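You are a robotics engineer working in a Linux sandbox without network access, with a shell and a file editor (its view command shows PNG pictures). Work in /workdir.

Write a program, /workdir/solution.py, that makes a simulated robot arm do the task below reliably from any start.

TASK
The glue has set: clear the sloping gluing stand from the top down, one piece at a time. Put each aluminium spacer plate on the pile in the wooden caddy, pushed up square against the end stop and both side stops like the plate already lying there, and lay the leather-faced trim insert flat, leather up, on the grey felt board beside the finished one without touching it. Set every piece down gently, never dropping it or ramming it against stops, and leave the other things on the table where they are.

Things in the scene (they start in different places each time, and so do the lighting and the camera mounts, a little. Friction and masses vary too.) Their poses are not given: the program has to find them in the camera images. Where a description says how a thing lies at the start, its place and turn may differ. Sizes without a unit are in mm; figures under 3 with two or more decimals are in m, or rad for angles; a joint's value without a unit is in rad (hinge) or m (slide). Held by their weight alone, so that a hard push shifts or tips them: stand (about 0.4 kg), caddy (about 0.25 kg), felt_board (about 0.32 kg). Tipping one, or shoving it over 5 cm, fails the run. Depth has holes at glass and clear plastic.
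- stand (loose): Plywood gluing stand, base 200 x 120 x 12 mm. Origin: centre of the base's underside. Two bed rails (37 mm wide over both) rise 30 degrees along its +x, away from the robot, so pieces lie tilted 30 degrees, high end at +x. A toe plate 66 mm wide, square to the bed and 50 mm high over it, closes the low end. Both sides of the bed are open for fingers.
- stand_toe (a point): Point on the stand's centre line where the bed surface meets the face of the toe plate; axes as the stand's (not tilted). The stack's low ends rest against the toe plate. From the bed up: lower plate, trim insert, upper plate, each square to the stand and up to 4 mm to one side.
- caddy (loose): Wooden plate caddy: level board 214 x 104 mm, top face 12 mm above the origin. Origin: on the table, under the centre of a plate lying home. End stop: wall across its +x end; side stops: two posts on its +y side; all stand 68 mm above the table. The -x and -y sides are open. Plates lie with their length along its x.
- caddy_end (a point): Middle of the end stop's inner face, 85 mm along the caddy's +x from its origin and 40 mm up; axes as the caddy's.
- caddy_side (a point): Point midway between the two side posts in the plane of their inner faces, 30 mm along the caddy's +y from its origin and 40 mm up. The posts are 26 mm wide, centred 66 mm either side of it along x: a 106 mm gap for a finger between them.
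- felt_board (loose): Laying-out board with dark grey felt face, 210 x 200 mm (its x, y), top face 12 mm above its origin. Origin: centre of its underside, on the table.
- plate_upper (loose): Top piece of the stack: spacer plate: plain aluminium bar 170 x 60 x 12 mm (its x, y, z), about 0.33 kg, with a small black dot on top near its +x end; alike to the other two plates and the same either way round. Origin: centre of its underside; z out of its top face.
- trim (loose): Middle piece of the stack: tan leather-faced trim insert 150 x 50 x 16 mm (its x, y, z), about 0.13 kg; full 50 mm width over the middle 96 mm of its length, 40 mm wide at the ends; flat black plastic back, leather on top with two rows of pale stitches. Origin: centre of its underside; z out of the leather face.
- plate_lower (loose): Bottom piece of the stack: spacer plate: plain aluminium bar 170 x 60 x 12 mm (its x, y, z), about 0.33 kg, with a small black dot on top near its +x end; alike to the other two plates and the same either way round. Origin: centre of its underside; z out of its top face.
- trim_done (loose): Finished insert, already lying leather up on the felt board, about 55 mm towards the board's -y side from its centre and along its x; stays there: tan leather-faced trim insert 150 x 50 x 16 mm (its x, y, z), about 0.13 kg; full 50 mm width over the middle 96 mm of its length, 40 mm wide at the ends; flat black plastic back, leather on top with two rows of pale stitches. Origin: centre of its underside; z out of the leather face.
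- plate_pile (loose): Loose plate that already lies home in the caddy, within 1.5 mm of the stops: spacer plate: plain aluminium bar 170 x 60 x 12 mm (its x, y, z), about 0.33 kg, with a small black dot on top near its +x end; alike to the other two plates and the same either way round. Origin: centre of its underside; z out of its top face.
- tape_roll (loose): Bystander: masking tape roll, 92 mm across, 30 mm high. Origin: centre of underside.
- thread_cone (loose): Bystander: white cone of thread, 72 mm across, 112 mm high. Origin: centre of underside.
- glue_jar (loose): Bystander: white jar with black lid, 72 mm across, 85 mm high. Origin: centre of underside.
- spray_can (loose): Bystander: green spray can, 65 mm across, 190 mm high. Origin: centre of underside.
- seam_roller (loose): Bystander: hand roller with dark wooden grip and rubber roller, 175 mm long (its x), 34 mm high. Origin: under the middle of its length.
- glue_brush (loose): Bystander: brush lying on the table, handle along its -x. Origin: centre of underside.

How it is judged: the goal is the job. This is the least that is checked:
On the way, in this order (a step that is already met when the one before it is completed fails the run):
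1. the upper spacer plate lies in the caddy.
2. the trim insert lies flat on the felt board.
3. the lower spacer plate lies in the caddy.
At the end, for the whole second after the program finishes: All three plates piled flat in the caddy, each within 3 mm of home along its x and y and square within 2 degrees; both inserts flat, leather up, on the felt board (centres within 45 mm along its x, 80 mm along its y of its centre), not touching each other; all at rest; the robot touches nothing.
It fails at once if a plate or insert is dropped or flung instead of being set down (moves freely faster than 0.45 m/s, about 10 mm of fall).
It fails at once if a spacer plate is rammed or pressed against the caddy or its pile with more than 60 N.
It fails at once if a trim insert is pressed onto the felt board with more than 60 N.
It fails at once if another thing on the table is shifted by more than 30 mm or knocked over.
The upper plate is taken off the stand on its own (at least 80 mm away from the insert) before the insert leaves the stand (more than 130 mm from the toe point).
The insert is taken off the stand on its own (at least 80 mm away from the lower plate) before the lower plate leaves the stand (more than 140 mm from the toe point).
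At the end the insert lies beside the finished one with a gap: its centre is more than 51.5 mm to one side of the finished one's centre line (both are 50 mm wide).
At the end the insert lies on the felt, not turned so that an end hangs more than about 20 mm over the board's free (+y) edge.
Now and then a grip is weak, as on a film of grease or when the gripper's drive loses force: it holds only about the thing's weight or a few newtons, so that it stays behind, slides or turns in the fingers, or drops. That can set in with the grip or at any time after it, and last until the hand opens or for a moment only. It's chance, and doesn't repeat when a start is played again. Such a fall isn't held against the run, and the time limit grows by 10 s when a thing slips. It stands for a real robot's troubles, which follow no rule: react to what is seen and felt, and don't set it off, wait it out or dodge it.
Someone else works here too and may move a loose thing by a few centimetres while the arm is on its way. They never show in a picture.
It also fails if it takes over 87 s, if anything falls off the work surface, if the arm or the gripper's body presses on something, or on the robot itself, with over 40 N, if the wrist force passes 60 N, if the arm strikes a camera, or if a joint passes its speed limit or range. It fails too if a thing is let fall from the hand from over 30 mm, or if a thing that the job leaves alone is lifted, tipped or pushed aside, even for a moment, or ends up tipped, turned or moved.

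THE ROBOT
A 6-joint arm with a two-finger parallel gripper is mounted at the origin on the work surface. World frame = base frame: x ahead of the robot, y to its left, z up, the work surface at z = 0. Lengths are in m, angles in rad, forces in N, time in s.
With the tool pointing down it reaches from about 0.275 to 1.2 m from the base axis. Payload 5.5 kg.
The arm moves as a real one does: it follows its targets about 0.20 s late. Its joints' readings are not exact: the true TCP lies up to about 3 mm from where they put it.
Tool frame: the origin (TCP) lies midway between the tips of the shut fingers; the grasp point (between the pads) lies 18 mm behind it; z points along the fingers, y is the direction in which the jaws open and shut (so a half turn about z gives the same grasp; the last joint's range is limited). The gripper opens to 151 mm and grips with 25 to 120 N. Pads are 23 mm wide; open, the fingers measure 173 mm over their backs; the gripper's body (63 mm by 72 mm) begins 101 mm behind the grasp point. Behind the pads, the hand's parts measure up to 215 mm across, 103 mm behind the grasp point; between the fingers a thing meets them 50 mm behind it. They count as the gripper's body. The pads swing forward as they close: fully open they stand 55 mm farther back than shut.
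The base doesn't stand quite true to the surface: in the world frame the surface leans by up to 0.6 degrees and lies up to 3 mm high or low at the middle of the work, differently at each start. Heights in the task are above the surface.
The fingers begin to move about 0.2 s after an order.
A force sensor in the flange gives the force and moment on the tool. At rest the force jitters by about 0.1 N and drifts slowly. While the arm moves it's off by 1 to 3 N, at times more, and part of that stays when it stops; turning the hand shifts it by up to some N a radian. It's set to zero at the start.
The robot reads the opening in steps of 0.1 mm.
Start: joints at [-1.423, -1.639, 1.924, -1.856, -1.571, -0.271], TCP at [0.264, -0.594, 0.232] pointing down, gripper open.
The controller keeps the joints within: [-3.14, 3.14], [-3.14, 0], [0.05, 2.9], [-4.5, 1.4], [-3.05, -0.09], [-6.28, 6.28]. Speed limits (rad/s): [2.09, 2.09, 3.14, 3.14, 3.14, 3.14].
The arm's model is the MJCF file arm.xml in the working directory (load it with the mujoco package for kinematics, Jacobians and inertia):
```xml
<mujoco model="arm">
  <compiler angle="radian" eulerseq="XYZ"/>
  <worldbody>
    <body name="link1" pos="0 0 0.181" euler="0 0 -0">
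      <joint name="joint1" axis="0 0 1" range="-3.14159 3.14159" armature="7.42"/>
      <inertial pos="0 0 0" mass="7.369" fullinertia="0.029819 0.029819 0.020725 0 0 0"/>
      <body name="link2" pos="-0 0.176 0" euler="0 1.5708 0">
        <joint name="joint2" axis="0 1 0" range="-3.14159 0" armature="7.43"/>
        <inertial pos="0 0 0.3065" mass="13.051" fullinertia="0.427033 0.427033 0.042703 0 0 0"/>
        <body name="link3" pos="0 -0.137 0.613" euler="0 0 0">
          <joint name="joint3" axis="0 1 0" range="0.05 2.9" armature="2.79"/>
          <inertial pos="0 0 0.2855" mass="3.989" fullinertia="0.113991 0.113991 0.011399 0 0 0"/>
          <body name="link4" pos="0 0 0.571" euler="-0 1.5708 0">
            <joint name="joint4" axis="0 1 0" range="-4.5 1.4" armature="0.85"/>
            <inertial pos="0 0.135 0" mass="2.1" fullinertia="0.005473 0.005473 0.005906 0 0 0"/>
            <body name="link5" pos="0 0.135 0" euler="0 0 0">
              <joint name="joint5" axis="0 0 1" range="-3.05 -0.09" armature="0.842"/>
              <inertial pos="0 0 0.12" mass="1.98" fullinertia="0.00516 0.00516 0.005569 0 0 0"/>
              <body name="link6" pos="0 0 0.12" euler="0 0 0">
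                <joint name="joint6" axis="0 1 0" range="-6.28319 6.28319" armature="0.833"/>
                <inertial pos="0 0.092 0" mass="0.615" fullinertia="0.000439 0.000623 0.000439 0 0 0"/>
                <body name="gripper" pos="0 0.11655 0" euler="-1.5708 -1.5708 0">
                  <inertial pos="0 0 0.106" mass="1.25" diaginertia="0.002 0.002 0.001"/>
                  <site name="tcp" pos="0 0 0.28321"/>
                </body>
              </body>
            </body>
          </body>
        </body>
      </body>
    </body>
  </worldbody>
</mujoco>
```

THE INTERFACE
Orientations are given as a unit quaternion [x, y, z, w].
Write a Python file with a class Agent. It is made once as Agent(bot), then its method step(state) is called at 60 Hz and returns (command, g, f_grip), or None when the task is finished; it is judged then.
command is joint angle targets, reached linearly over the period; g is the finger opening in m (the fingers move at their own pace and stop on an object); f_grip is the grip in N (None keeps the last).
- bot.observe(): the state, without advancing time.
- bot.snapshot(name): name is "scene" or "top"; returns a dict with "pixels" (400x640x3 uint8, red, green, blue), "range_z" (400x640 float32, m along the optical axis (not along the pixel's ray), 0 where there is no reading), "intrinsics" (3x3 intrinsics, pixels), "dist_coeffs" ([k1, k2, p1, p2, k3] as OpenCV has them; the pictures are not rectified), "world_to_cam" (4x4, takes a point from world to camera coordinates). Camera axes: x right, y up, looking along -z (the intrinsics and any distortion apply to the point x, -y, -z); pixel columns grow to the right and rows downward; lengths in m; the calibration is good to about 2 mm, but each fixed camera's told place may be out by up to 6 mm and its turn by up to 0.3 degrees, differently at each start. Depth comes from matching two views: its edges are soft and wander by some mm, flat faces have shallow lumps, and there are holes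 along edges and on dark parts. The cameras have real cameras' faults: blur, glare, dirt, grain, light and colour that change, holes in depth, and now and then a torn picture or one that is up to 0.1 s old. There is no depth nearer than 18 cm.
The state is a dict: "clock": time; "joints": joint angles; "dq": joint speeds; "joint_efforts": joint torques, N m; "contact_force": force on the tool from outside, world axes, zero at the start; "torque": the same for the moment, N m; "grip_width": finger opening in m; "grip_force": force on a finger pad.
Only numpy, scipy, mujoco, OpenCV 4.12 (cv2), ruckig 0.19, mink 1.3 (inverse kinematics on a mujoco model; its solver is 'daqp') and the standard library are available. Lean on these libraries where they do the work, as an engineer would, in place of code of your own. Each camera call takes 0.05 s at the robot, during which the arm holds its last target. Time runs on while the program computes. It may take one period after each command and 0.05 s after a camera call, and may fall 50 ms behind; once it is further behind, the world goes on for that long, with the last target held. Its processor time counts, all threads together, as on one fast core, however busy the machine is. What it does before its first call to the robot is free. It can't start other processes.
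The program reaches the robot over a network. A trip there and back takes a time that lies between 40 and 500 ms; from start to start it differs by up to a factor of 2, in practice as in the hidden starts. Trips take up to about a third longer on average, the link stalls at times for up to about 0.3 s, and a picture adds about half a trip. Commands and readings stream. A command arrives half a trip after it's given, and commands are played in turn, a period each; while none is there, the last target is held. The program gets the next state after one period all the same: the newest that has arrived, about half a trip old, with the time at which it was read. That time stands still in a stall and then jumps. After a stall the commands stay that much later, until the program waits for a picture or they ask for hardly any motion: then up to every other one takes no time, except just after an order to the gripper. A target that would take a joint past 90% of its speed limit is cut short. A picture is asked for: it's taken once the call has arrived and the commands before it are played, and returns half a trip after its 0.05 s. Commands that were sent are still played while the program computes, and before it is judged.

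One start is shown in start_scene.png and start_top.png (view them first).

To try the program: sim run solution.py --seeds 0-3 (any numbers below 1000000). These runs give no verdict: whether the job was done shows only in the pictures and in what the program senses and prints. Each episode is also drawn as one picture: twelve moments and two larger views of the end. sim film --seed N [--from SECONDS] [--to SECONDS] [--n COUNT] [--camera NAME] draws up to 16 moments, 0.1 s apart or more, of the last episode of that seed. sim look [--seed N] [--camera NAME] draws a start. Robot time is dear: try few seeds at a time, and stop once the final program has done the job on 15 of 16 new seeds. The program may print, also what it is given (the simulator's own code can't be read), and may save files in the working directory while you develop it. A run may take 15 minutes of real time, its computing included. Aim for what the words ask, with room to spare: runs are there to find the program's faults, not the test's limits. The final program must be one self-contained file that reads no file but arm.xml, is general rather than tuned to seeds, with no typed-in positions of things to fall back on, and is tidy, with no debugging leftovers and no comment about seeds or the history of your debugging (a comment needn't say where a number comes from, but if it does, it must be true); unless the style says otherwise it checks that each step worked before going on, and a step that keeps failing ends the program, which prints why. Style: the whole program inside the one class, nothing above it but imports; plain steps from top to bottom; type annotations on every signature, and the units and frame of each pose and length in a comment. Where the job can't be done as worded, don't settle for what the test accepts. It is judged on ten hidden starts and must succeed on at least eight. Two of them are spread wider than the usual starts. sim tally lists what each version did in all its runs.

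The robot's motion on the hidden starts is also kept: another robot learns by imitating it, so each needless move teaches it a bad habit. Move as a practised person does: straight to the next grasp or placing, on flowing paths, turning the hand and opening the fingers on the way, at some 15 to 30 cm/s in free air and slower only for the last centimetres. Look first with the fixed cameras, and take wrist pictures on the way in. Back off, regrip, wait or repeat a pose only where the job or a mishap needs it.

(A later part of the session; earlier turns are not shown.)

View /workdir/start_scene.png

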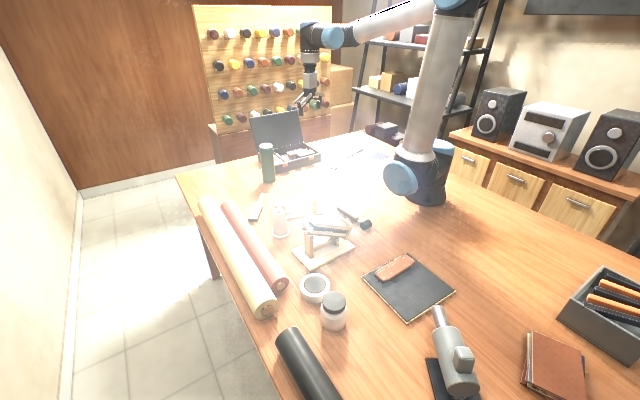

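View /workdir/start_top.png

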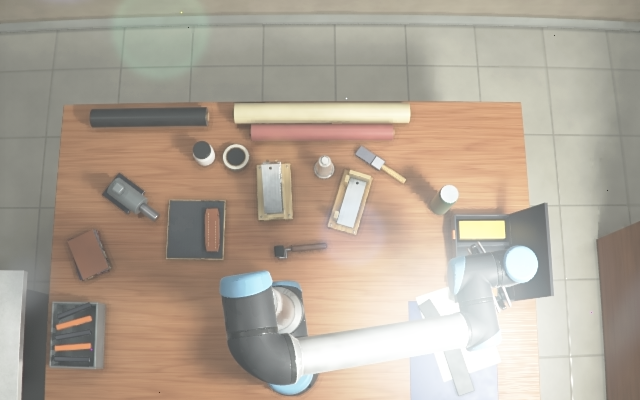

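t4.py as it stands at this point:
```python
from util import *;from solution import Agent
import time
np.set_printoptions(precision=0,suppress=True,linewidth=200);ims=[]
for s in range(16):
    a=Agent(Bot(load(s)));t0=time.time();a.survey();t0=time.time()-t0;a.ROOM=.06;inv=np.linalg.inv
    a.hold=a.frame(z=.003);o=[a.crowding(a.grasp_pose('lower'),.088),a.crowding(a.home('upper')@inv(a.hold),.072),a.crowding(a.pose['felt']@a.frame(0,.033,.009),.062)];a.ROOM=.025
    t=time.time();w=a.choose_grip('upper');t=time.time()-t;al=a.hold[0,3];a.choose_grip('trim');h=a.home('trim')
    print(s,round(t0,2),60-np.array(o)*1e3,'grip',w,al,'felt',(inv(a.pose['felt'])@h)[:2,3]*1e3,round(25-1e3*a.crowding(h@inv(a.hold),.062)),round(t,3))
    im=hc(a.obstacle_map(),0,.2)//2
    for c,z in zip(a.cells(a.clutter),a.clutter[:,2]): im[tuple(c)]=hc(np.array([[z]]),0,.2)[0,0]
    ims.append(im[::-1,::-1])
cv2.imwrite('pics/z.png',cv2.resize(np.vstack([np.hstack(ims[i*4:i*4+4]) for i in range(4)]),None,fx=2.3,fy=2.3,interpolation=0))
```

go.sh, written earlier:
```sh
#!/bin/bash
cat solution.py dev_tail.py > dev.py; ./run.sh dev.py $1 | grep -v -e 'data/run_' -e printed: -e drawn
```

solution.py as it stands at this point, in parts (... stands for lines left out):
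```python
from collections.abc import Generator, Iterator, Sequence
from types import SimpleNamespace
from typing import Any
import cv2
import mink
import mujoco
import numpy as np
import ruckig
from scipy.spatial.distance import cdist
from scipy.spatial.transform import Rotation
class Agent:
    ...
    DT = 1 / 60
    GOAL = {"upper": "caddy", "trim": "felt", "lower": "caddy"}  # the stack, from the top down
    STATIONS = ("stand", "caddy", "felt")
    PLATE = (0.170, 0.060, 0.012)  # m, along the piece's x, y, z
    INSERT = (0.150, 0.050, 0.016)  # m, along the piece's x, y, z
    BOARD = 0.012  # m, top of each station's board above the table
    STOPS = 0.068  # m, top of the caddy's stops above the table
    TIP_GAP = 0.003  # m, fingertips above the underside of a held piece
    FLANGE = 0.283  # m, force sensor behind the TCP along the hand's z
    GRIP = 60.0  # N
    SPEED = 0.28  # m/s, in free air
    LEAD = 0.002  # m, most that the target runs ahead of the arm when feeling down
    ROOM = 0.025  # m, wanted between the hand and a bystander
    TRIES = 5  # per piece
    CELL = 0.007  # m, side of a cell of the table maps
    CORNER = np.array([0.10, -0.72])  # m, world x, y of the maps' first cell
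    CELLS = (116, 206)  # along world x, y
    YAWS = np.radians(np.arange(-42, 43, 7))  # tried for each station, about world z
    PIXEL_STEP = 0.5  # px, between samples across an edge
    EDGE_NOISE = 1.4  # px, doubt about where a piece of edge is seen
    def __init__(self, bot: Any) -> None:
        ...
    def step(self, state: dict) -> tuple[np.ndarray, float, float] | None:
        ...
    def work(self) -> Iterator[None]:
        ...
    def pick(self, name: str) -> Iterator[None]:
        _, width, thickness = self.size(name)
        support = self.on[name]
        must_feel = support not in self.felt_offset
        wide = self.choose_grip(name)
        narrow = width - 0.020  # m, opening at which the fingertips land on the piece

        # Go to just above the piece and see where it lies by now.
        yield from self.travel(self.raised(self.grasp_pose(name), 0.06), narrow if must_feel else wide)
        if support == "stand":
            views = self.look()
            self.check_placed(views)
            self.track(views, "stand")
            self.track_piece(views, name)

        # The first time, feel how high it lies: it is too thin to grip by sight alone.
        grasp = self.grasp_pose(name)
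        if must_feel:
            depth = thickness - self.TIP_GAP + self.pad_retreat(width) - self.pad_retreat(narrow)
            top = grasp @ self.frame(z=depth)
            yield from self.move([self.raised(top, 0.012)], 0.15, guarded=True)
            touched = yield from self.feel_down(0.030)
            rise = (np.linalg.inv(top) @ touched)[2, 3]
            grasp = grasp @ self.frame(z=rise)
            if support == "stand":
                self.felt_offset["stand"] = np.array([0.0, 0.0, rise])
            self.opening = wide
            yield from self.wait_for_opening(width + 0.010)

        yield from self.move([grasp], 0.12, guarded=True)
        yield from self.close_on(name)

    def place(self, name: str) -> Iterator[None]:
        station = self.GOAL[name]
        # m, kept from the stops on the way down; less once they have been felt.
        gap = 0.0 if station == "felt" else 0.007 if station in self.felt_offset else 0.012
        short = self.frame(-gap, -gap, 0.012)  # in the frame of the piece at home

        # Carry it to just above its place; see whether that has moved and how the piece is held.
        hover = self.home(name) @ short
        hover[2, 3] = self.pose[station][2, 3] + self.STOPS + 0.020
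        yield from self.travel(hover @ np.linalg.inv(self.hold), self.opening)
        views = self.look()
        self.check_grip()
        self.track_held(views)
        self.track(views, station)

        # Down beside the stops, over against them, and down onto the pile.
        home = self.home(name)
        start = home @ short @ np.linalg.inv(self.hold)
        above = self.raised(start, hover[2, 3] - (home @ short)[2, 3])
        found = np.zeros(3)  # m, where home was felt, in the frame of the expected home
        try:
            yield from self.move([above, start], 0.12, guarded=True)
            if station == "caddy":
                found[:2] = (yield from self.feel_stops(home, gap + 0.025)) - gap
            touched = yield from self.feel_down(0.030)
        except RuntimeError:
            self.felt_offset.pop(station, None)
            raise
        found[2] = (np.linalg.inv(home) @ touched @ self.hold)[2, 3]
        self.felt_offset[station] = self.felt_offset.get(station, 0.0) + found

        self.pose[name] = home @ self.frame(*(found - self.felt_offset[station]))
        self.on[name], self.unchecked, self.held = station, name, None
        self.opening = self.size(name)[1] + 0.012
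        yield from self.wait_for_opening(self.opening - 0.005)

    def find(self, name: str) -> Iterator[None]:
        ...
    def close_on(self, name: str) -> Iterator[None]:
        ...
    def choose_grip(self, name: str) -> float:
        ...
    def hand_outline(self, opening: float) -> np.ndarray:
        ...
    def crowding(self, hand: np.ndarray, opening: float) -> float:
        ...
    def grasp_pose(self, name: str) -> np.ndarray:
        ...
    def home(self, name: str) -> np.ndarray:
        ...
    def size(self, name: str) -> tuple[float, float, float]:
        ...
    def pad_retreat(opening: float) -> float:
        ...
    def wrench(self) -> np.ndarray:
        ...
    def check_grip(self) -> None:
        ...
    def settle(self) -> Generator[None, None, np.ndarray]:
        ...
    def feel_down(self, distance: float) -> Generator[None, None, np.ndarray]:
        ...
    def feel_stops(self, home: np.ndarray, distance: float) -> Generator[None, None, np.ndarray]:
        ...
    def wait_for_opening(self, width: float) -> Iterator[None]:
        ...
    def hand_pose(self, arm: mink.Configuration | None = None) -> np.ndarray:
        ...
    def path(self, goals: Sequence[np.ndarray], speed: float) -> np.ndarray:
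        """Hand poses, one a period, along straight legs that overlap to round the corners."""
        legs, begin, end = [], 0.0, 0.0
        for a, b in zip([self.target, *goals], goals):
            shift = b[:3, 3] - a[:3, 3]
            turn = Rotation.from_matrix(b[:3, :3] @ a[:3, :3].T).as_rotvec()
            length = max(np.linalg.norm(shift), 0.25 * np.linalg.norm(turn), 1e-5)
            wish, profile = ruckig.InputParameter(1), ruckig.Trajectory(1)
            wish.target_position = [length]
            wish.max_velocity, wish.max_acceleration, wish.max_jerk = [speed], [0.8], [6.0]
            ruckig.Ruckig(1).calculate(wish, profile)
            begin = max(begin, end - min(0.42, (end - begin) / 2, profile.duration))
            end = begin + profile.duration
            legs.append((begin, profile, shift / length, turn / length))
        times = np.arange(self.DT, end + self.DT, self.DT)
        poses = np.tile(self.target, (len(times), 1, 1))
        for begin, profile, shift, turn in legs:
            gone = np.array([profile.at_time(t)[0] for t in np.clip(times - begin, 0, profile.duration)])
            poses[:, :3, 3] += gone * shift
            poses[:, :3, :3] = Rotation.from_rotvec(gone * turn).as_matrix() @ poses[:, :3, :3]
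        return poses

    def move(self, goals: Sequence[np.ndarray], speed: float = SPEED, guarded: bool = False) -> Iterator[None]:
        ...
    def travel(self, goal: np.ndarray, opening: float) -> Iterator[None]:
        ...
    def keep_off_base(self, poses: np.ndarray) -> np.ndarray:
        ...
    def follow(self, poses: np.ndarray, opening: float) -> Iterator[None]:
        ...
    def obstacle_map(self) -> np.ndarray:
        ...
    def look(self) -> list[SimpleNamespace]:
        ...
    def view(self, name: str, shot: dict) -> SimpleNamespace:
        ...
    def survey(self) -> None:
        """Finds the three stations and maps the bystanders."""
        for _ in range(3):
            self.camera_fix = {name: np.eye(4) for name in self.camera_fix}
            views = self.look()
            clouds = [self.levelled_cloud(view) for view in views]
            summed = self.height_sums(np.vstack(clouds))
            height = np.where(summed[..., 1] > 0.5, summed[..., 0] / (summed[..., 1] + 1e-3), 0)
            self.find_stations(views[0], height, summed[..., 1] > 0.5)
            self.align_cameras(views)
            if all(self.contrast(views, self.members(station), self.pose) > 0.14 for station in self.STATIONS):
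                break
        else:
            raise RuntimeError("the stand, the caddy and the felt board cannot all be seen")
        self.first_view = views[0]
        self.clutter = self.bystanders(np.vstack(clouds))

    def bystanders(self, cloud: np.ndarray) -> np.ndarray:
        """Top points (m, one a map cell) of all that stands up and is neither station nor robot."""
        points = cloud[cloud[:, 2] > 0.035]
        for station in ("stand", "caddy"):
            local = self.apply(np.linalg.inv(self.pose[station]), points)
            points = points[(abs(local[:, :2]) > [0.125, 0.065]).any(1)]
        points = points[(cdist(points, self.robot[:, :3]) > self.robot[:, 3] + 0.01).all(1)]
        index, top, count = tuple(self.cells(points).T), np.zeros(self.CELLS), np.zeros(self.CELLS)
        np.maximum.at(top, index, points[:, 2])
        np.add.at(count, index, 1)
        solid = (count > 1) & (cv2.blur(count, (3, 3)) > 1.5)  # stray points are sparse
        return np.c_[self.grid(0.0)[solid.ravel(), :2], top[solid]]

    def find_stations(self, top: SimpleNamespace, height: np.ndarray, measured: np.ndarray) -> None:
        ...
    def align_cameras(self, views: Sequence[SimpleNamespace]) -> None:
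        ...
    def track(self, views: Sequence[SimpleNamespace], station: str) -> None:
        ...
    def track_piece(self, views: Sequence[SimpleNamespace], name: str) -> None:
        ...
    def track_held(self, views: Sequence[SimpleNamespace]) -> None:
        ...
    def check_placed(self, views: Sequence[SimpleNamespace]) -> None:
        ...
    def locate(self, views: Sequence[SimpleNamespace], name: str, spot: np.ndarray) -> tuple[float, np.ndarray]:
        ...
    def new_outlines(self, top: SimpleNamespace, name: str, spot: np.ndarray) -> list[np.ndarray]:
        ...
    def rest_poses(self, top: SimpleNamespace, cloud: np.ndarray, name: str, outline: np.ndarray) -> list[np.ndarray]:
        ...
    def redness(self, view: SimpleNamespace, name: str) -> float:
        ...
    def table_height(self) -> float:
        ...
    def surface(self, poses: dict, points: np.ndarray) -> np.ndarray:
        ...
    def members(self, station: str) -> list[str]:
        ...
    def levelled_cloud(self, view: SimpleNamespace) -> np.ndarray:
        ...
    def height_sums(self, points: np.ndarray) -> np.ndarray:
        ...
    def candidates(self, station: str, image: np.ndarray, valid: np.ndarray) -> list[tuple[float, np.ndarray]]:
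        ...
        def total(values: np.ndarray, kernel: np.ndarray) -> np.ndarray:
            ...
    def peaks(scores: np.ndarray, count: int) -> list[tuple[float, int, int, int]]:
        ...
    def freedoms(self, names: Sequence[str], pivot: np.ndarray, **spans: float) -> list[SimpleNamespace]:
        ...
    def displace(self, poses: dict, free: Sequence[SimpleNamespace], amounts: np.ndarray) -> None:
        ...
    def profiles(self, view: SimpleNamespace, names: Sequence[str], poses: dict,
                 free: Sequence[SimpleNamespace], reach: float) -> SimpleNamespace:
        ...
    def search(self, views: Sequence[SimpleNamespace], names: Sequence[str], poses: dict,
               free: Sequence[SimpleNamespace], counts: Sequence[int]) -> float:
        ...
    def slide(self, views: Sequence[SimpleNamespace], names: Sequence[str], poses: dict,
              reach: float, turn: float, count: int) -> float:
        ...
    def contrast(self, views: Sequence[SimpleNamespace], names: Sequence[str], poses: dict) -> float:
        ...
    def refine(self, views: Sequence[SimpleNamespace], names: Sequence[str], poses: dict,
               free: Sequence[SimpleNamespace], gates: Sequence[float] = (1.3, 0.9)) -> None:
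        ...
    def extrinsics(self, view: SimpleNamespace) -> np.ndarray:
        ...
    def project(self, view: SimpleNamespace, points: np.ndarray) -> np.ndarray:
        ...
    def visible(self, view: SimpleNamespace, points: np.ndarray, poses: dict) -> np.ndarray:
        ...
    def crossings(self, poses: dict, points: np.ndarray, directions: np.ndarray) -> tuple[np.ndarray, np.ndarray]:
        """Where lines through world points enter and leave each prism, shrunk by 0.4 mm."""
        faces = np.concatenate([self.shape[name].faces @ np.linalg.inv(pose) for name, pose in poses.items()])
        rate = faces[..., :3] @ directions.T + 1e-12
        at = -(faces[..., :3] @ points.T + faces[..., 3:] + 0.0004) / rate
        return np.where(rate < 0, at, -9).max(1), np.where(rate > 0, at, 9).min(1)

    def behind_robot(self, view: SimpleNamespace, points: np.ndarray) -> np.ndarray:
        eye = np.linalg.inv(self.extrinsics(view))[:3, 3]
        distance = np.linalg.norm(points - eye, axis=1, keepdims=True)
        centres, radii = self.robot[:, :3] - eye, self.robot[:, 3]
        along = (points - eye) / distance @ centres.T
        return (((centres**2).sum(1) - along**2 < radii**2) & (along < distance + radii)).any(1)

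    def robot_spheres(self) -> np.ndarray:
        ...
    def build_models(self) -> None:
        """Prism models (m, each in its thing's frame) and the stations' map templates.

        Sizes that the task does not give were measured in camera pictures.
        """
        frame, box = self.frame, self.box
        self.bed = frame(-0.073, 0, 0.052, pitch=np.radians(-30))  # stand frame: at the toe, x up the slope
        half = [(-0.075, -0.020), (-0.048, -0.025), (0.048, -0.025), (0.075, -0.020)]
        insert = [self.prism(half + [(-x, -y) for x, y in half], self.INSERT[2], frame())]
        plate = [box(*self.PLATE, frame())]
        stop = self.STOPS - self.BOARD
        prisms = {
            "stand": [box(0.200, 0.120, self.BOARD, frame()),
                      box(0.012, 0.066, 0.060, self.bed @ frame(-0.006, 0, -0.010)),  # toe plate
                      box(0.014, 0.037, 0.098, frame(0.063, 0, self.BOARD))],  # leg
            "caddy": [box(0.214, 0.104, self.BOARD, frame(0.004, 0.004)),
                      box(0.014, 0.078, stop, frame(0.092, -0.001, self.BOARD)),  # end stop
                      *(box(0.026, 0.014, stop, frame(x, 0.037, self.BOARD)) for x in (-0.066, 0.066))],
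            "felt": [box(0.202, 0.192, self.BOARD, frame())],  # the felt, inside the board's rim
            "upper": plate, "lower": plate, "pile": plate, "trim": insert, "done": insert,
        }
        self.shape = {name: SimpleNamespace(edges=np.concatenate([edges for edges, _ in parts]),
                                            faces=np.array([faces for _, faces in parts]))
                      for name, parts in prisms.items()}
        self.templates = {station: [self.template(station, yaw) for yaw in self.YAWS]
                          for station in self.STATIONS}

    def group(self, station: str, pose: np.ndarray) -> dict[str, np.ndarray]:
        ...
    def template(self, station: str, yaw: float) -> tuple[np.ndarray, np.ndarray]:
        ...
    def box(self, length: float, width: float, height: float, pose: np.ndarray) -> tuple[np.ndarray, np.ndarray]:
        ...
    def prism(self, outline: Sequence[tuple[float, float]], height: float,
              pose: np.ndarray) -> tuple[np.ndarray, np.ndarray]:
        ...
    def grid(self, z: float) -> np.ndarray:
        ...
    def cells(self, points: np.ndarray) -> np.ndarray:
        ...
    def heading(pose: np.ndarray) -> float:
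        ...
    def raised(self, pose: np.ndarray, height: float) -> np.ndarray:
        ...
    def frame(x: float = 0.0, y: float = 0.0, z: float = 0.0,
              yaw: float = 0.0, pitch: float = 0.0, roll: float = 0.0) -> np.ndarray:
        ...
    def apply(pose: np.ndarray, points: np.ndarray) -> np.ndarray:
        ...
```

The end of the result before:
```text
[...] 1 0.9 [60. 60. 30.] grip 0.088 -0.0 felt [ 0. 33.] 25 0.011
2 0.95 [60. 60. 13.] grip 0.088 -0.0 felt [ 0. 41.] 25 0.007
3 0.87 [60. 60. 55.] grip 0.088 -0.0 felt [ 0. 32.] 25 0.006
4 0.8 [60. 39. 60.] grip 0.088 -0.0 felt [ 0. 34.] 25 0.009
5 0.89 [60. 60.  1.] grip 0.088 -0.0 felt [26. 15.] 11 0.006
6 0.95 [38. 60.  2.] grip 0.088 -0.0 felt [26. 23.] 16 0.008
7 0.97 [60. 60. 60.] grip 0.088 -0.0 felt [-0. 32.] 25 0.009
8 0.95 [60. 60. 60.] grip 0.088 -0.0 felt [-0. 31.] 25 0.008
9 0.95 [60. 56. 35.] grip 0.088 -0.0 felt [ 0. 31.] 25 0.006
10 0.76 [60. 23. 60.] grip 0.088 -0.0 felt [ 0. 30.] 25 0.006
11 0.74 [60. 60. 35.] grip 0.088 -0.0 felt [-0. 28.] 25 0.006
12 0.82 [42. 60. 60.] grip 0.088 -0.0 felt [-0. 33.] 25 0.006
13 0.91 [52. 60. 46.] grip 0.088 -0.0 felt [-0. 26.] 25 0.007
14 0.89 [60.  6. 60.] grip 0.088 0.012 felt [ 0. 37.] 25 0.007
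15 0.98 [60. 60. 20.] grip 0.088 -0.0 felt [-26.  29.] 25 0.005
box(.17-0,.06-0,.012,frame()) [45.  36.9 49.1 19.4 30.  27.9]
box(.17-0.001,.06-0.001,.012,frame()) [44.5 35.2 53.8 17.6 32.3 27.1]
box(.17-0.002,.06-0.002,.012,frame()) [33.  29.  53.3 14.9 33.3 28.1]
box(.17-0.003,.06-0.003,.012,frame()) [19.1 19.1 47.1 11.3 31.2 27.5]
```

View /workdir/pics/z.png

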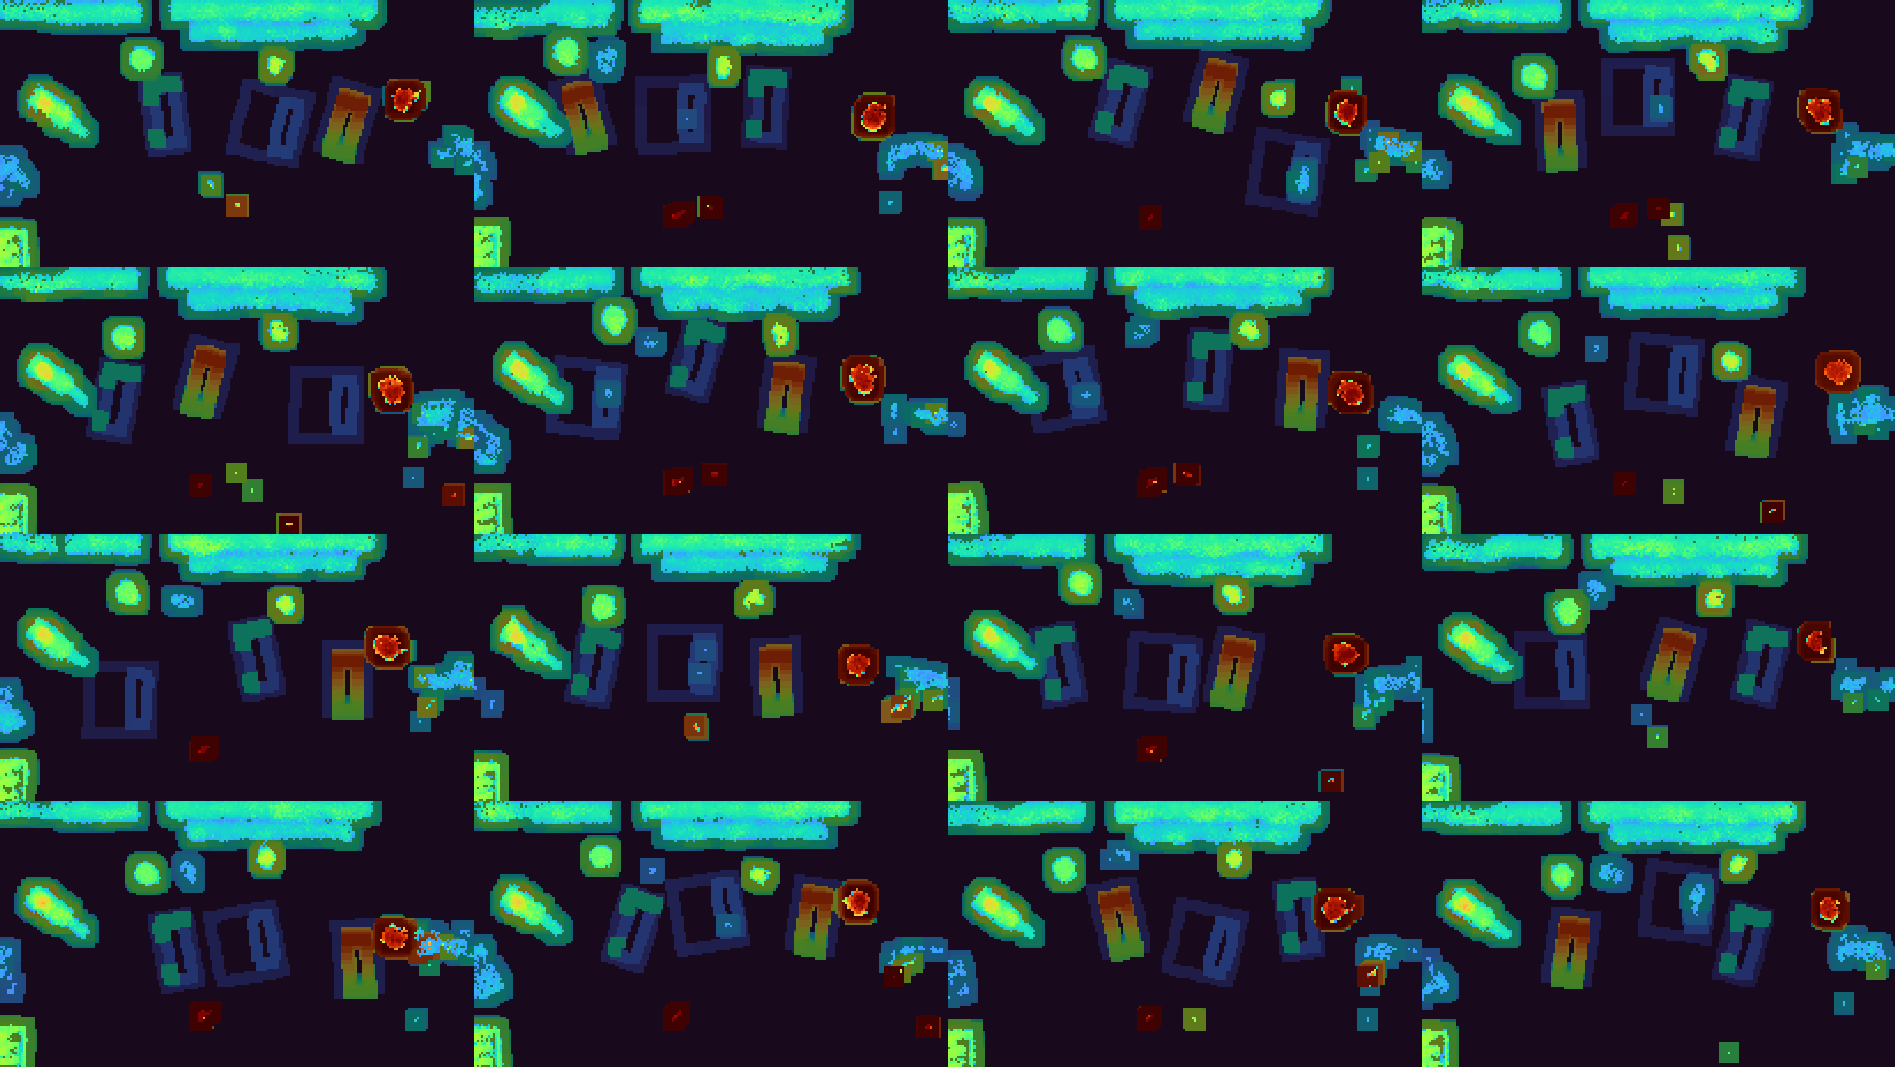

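```bash
cd /workdir; python - <<'E'
s=open('solution.py').read()
def rep(a,b):
    global s
    assert s.count(a)==1,(s.count(a),a);s=s.replace(a,b)
rep("self.bystanders(np.vstack(clouds))","self.bystanders(views, clouds)")
rep("def bystanders(self, cloud: np.ndarray)","def bystanders(self, views: Sequence[SimpleNamespace], clouds: Sequence[np.ndarray])")
rep("        points = cloud[cloud[:, 2] > 0.035]\n","""        tall = [cloud[cloud[:, 2] > 0.05] for cloud in clouds]
        points = np.vstack([cloud[~self.behind_robot(view, cloud, 0.025)] for view, cloud in zip(views, tall)])
""")
rep("        points = points[(cdist(points, self.robot[:, :3]) > self.robot[:, 3] + 0.01).all(1)]\n","")
rep("def behind_robot(self, view: SimpleNamespace, points: np.ndarray) -> np.ndarray:\n","def behind_robot(self, view: SimpleNamespace, points: np.ndarray, margin: float = 0.0) -> np.ndarray:\n        \"\"\"Whether the robot, thickened by `margin` (m), hides each world point.\"\"\"\n")
rep("- eye, self.robot[:, 3]\n","- eye, self.robot[:, 3] + margin\n")
rep("min(0.42, (end - begin) / 2, profile.duration)","min(0.48, 0.58 * (end - begin), profile.duration)")
rep("self.raised(top, 0.012)","self.raised(top, 0.010)")
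rep("else 0.007 if station in self.felt_offset else 0.012\n        short = self.frame(-gap, -gap, 0.012)","else 0.006 if station in self.felt_offset else 0.010\n        short = self.frame(-gap, -gap, 0.011)")
rep("half = [(-0.075, -0.020), (-0.048, -0.025), (0.048, -0.025), (0.075, -0.020)]","half = [(-0.074, -0.019), (-0.048, -0.024), (0.048, -0.024), (0.074, -0.019)]  # inside the rounding")
open('solution.py','w').write(s)
E
export OPENBLAS_NUM_THREADS=1; python t4.py | cut -c1-70; ./go.sh 5,14,9,10,11,12,13,15 > o.txt; cat o.txt
```

```text
0 1.04 [60. 60. 60.] grip 0.088 -0.0 felt [ 0. 39.] 25 0.007
1 0.81 [60. 60. 60.] grip 0.088 -0.0 felt [ 0. 33.] 25 0.007
2 0.69 [60. 60. 60.] grip 0.088 -0.0 felt [ 0. 41.] 25 0.004
3 0.87 [60. 60. 60.] grip 0.088 -0.0 felt [ 0. 32.] 25 0.006
4 0.97 [60. 45. 60.] grip 0.088 -0.0 felt [ 0. 34.] 25 0.007
5 0.93 [60. 60.  1.] grip 0.088 -0.0 felt [26. 16.] 11 0.007
6 0.9 [38. 60.  3.] grip 0.088 -0.0 felt [26. 23.] 18 0.006
7 0.87 [60. 60. 60.] grip 0.088 -0.0 felt [ 0. 32.] 25 0.006
8 0.86 [60. 60. 60.] grip 0.088 -0.0 felt [ 0. 31.] 25 0.007
9 0.81 [60. 56. 60.] grip 0.088 -0.0 felt [ 0. 31.] 25 0.004
10 0.6 [60. 29. 60.] grip 0.088 -0.0 felt [-0. 30.] 25 0.005
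11 0.82 [60. 60. 35.] grip 0.088 -0.0 felt [ 0. 29.] 25 0.005
12 0.8 [42. 60. 60.] grip 0.088 -0.0 felt [ 0. 33.] 25 0.005
13 0.84 [52. 60. 60.] grip 0.088 -0.0 felt [ 0. 27.] 25 0.007
14 0.84 [60.  7. 60.] grip 0.088 0.012 felt [-0. 37.] 25 0.007
15 0.96 [60. 60. 60.] grip 0.088 -0.0 felt [-0. 29.] 25 0.006
seed 5: ran (38.0 s, 0.83 s of it while the program computed)
  peaks (forces smoothed over 0.04 s; joint_speed as a share of its limit): {'wrist_N': 20.32, 'joint_speed': 0.45}
    3.4 track stand [0.5 0.1] -0.2 [0.38, 0.39, 0.38]
       piece upper [-0.1  0.6] -0.1 [0.37, 0.38]
    10.1 track caddy [ 0.1 -0.9] 0.0 [0.29, 0.3, 0.29]
    14.5 PUT upper {'stand': [0.0, 0.0, -2.2], 'caddy': [2.0, 4.1, 0.4]} along 0 crowd 0
    16.9 track caddy [2.7 3.6] 0.2 [0.36, 0.37, 0.36]
       placed upper [0.34, 0.31]
    16.9 track stand [ 1.2 -0.1] 0.0 [0.33, 0.35, 0.35]
       piece trim [0.  0.6] -0.1 [0.31, 0.37]
    21.8 track felt [-0.3  0.9] -0.1 [0.31, 0.32, 0.31]
    24.8 PUT trim {'stand': [0.0, 0.0, -2.2], 'caddy': [2.0, 4.1, 0.4], 'felt': [0.0, 0.0, 1.1]} along 0 crowd 18
    28.3 track felt [ 0.2 -1.6] -0.1 [0.33, 0.33, 0.33]
       placed trim [0.32, 0.31]
    28.3 track stand [ 0.5 -0.5] 0.1 [0.36, 0.35, 0.35]
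       piece lower [-0.2  1.3] 0.0 [0.3, 0.3]
    32.1 track caddy [ 0.  -0.9] -0.1 [0.22, 0.24, 0.22]
    35.5 PUT lower {'stand': [0.0, 0.0, -2.2], 'caddy': [2.8, 3.3, 3.9], 'felt': [0.0, 0.0, 1.1]} along 0 crowd 0
    36.6 track caddy [2.4 0.9] 0.1 [0.22, 0.23, 0.21]
       placed lower [0.22, 0.31]
    Done: both plates are home and the insert lies on the felt.
seed 14: ran (44.67 s, 0.82 s of it while the program computed)
  peaks (forces smoothed over 0.04 s; joint_speed as a share of its limit): {'wrist_N': 19.66, 'joint_speed': 0.35}
    4.5 track stand [0.5 0.3] 0.1 [0.32, 0.33, 0.32]
       piece upper [-0.1  1.1] 0.1 [0.24, 0.27]
    12.2 track caddy [-0.7 -0.6] 0.0 [0.24, 0.23, 0.23]
    16.0 PUT upper {'stand': [0.0, 0.0, -1.6], 'caddy': [0.4, -4.3, 2.1]} along -12 crowd 15
    19.8 track caddy [2.9 2.2] -0.0 [0.38, 0.35, 0.36]
       placed upper [0.37, 0.35]
    19.8 track stand [ 1.  -0.1] -0.0 [0.29, 0.3, 0.29]
       piece trim [ 0. -0.] -0.1 [0.18, 0.25]
    Trouble with the trim piece: it slipped out of the fingers
    24.9 track stand [0.9 0.6] -0.0 [0.27, 0.27, 0.26]
       piece trim [10.   5.5] 0.1 [0.23, 0.33]
    28.6 track felt [-0.1 -0.7] 0.0 [0.33, 0.34, 0.33]
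    31.7 PUT trim {'stand': [0.0, 0.0, -1.6], 'caddy': [0.4, -4.3, 2.1], 'felt': [0.0, 0.0, 1.1]} along 0 crowd 0
    33.8 track felt [-0.   1.5] 0.2 [0.36, 0.33, 0.36]
       placed trim [0.46, 0.5]
    33.8 track stand [ 0.1 -0.3] -0.1 [0.31, 0.3, 0.3]
       piece lower [-0.2  1.4] 0.0 [0.21, 0.2]
    38.9 track caddy [-0.3 -0.6] 0.1 [0.23, 0.21, 0.21]
    42.1 PUT lower {'stand': [0.0, 0.0, -1.6], 'caddy': [0.1, -3.6, 6.9], 'felt': [0.0, 0.0, 1.1]} along -12 crowd 16
    43.2 track caddy [1.3 1.8] -0.0 [0.24, 0.21, 0.19]
       placed lower [0.24, 0.22]
    Done: both plates are home and the insert lies on the felt.
seed 9: ran (38.96 s, 0.86 s of it while the program computed)
  peaks (forces smoothed over 0.04 s; joint_speed as a share of its limit): {'wrist_N': 18.54, 'joint_speed': 0.51}
    3.2 track stand [0.3 0. ] -0.0 [0.33, 0.34, 0.33]
       piece upper [-0.1  0.7] 0.1 [0.21, 0.25]
    10.3 track caddy [-0.4 -0.4] 0.0 [0.3, 0.31, 0.3]
    15.1 PUT upper {'stand': [0.0, 0.0, 0.4], 'caddy': [1.9, -2.6, -2.2]} along 0 crowd 0
    18.3 track caddy [3.5 1.6] 0.7 [0.4, 0.31, 0.38]
       placed upper [0.5, 0.49]
    18.3 track stand [0.4 0.1] -0.2 [0.32, 0.33, 0.32]
       piece trim [2.1 5. ] -0.1 [0.25, 0.37]
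    22.2 track felt [-0.3 -0.1] -0.0 [0.35, 0.32, 0.35]
    25.4 PUT trim {'stand': [0.0, 0.0, 0.4], 'caddy': [1.9, -2.6, -2.2], 'felt': [0.0, 0.0, -0.6]} along 0 crowd 0
    27.9 track felt [0.1 1.2] 0.2 [0.37, 0.36, 0.37]
       placed trim [0.4, 0.39]
    27.9 track stand [ 0.1 -0.8] -0.1 [0.34, 0.34, 0.34]
       piece lower [-0.  -0.6] -0.1 [0.21, 0.21]
    32.6 track caddy [-0.   0.1] -0.0 [0.32, 0.33, 0.32]
    36.2 PUT lower {'stand': [0.0, 0.0, 0.4], 'caddy': [1.1, -1.2, -1.7], 'felt': [0.0, 0.0, -0.6]} along 0 crowd 0
    37.5 track caddy [2.4 2.3] 0.5 [0.29, 0.3, 0.24]
       placed lower [0.39, 0.39]
    Done: both plates are home and the insert lies on the felt.
seed 10: ran (37.56 s, 0.76 s of it while the program computed)
  peaks (forces smoothed over 0.04 s; joint_speed as a share of its limit): {'wrist_N': 17.83, 'joint_speed': 0.44}
    3.4 track stand [-0.2  0.5] -0.0 [0.4, 0.41, 0.4]
       piece upper [-0.3  0.2] 0.1 [0.38, 0.41]
    11.0 track caddy [-0.2 -0.2] 0.1 [0.34, 0.36, 0.34]
    15.0 PUT upper {'stand': [0.0, 0.0, -0.4], 'caddy': [-2.1, -0.5, 3.1]} along 0 crowd 0
    17.9 track caddy [2.8 2.9] 0.4 [0.43, 0.45, 0.42]
       placed upper [0.51, 0.52]
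    17.9 track stand [0.8 0.3] 0.1 [0.32, 0.34, 0.32]
       piece trim [-0.1 -1.9] -3.8 [0.31, 0.41]
    21.5 track felt [-0.1 -0.2] -0.1 [0.37, 0.36, 0.37]
    24.1 PUT trim {'stand': [0.0, 0.0, -0.4], 'caddy': [-2.1, -0.5, 3.1], 'felt': [0.0, 0.0, 3.2]} along 0 crowd 0
    26.1 track felt [0.2 0.4] 0.4 [0.43, 0.43, 0.43]
       placed trim [0.38, 0.43]
    26.1 track stand [ 0.8 -0.1] 0.1 [0.33, 0.34, 0.35]
       piece lower [-0.3  2.2] 0.0 [0.36, 0.42]
    31.3 track caddy [0.1 0.2] -0.1 [0.35, 0.37, 0.35]
    35.0 PUT lower {'stand': [0.0, 0.0, -0.4], 'caddy': [-1.2, -1.7, 3.0], 'felt': [0.0, 0.0, 3.2]} along 0 crowd 0
    36.1 track caddy [2.7 1.3] 0.2 [0.35, 0.31, 0.34]
       placed lower [0.4, 0.41]
    Done: both plates are home and the insert lies on the felt.
seed 11: ran (38.33 s, 0.72 s of it while the program computed)
  peaks (forces smoothed over 0.04 s; joint_speed as a share of its limit): {'wrist_N': 17.36, 'joint_speed': 0.35}
    3.6 track stand [ 0.  -0.2] 0.1 [0.35, 0.37, 0.35]
       piece upper [-0.1  0.7] -0.0 [0.35, 0.36]
    10.8 track caddy [ 0.1 -1.4] -0.2 [0.25, 0.26, 0.26]
    14.5 PUT upper {'stand': [0.0, 0.0, -5.3], 'caddy': [3.0, 2.8, 6.4]} along 0 crowd 0
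    16.8 track caddy [2.3 3.3] 0.4 [0.31, 0.33, 0.31]
       placed upper [0.22, 0.23]
    16.8 track stand [1.3 0.1] -0.0 [0.27, 0.26, 0.27]
       piece trim [0.  3.1] 0.1 [0.39, 0.41]
    21.0 track felt [0.  0.1] -0.0 [0.42, 0.43, 0.42]
    24.4 PUT trim {'stand': [0.0, 0.0, -5.3], 'caddy': [3.0, 2.8, 6.4], 'felt': [0.0, 0.0, -2.5]} along 0 crowd 0
    27.0 track felt [-0.8 -1.3] 0.2 [0.38, 0.38, 0.38]
       placed trim [0.38, 0.39]
    27.0 track stand [ 0.1 -1. ] 0.2 [0.37, 0.38, 0.37]
       piece lower [-0.2  0.2] -0.1 [0.25, 0.26]
    30.8 track caddy [-0.5 -2. ] -0.2 [0.18, 0.23, 0.21]
    35.8 PUT lower {'stand': [0.0, 0.0, -5.3], 'caddy': [3.2, 4.0, -1.4], 'felt': [0.0, 0.0, -2.5]} along 0 crowd 0
    36.9 track caddy [2.  1.6] -0.4 [0.18, 0.21, 0.19]
       placed lower [0.17, 0.21]
    Done: both plates are home and the insert lies on the felt.
seed 12: ran (43.39 s, 0.72 s of it while the program computed)
  peaks (forces smoothed over 0.04 s; joint_speed as a share of its limit): {'wrist_N': 21.5, 'joint_speed': 0.45}
    2.7 track stand [0.8 0.1] -0.0 [0.29, 0.31, 0.29]
       piece upper [-0.   1.9] 0.2 [0.26, 0.3]
    9.9 track caddy [-0.5 -0.1] 0.2 [0.2, 0.21, 0.2]
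    14.3 PUT upper {'stand': [0.0, 0.0, 1.0], 'caddy': [1.0, -2.8, 0.2]} along 0 crowd 0
    17.4 track caddy [3.6 1.5] 0.2 [0.43, 0.35, 0.45]
       placed upper [0.5, 0.48]
    17.4 track stand [-0.3 -0. ] -0.1 [0.27, 0.28, 0.27]
       piece trim [-0.1 -2.2] -0.2 [0.28, 0.33]
    Trouble with the trim piece: it slipped out of the fingers
    21.8 track stand [ 0.5 -0.4] 0.1 [0.28, 0.29, 0.28]
       piece trim [1.6 8.2] 1.9 [0.19, 0.29]
    25.8 track felt [-0.  -0.2] 0.1 [0.38, 0.39, 0.38]
    28.9 PUT trim {'stand': [0.0, 0.0, 1.0], 'caddy': [1.0, -2.8, 0.2], 'felt': [0.0, 0.0, 1.3]} along 0 crowd 0
    31.7 track felt [-0.3  1.5] 0.0 [0.38, 0.38, 0.33]
       placed trim [0.44, 0.48]
    31.7 track stand [0.5 0.3] -0.1 [0.28, 0.29, 0.28]
       piece lower [0.  2.3] 0.2 [0.29, 0.31]
    36.7 track caddy [ 0.2 -0.7] 0.3 [0.21, 0.23, 0.21]
    40.8 PUT lower {'stand': [0.0, 0.0, 1.0], 'caddy': [0.4, -1.0, 0.6], 'felt': [0.0, 0.0, 1.3]} along 0 crowd 0
    42.0 track caddy [2.8 2.4] 0.3 [0.2, 0.22, 0.23]
       placed lower [0.15, 0.18]
    Done: both plates are home and the insert lies on the felt.
seed 13: ran (39.81 s, 0.73 s of it while the program computed)
  peaks (forces smoothed over 0.04 s; joint_speed as a share of its limit): {'wrist_N': 19.27, 'joint_speed': 0.33}
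    3.0 track stand [-0.2 -0.3] 0.1 [0.37, 0.39, 0.37]
       piece upper [-0.1  0.7] 0.1 [0.35, 0.37]
    10.5 track caddy [-0.4 -0.5] -0.2 [0.37, 0.38, 0.37]
    15.3 PUT upper {'stand': [0.0, 0.0, -1.9], 'caddy': [2.4, -0.9, 0.2]} along 0 crowd 0
    18.4 track caddy [3.7 3.2] 0.4 [0.41, 0.42, 0.41]
       placed upper [0.48, 0.48]
    18.4 track stand [ 1.5 -0.1] 0.0 [0.35, 0.36, 0.35]
       piece trim [0.1 0.7] -0.1 [0.28, 0.35]
    22.6 track felt [0.4 0.2] -0.1 [0.34, 0.34, 0.34]
    26.0 PUT trim {'stand': [0.0, 0.0, -1.9], 'caddy': [2.4, -0.9, 0.2], 'felt': [0.0, 0.0, -0.7]} along 0 crowd 0
    28.5 track felt [-0.6  0.8] 0.1 [0.45, 0.45, 0.45]
       placed trim [0.47, 0.48]
    28.5 track stand [-0.3 -0.2] -0.0 [0.36, 0.37, 0.36]
       piece lower [-0.1  1.1] -0.1 [0.35, 0.34]
    33.4 track caddy [-0.6 -0.2] -0.2 [0.35, 0.36, 0.35]
    37.2 PUT lower {'stand': [0.0, 0.0, -1.9], 'caddy': [2.7, -1.5, 0.3], 'felt': [0.0, 0.0, -0.7]} along 0 crowd 0
    38.4 track caddy [2.8 1.1] 0.2 [0.29, 0.27, 0.28]
       placed lower [0.3, 0.28]
    Done: both plates are home and the insert lies on the felt.
seed 15: ran (43.56 s, 0.68 s of it while the program computed)
  peaks (forces smoothed over 0.04 s; joint_speed as a share of its limit): {'wrist_N': 19.56, 'joint_speed': 0.46}
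    4.8 track stand [ 0.1 -0.1] 0.1 [0.32, 0.33, 0.32]
       piece upper [ 0.  -0.3] 0.2 [0.23, 0.24]
    13.5 track caddy [0.  1.1] -0.1 [0.34, 0.35, 0.34]
    18.3 PUT upper {'stand': [0.0, 0.0, -3.5], 'caddy': [4.5, -4.8, -1.1]} along 0 crowd 0
    21.5 track caddy [3.2 0.5] -0.0 [0.44, 0.46, 0.45]
       placed upper [0.52, 0.52]
    21.5 track stand [0.7 0.2] -0.1 [0.35, 0.36, 0.35]
       piece trim [-0.1 -0.1] -0.0 [0.22, 0.27]
    25.9 track felt [-0.   0.3] -0.3 [0.38, 0.34, 0.35]
    29.4 PUT trim {'stand': [0.0, 0.0, -3.5], 'caddy': [4.5, -4.8, -1.1], 'felt': [0.0, 0.0, -0.5]} along 0 crowd 0
    32.1 track felt [-0.4  0.8] 0.2 [0.38, 0.39, 0.38]
       placed trim [0.47, 0.49]
    32.1 track stand [0.7 0.2] -0.0 [0.33, 0.35, 0.33]
       piece lower [-0.1  0.1] 0.3 [0.25, 0.26]
    37.0 track caddy [0.3 1.1] 0.0 [0.3, 0.31, 0.3]
    40.9 PUT lower {'stand': [0.0, 0.0, -3.5], 'caddy': [3.9, -4.3, -1.0], 'felt': [0.0, 0.0, -0.5]} along 0 crowd 0
    42.1 track caddy [1.5 0.9] 0.1 [0.28, 0.29, 0.29]
       placed lower [0.35, 0.35]
    Done: both plates are home and the insert lies on the felt.
8 run
```

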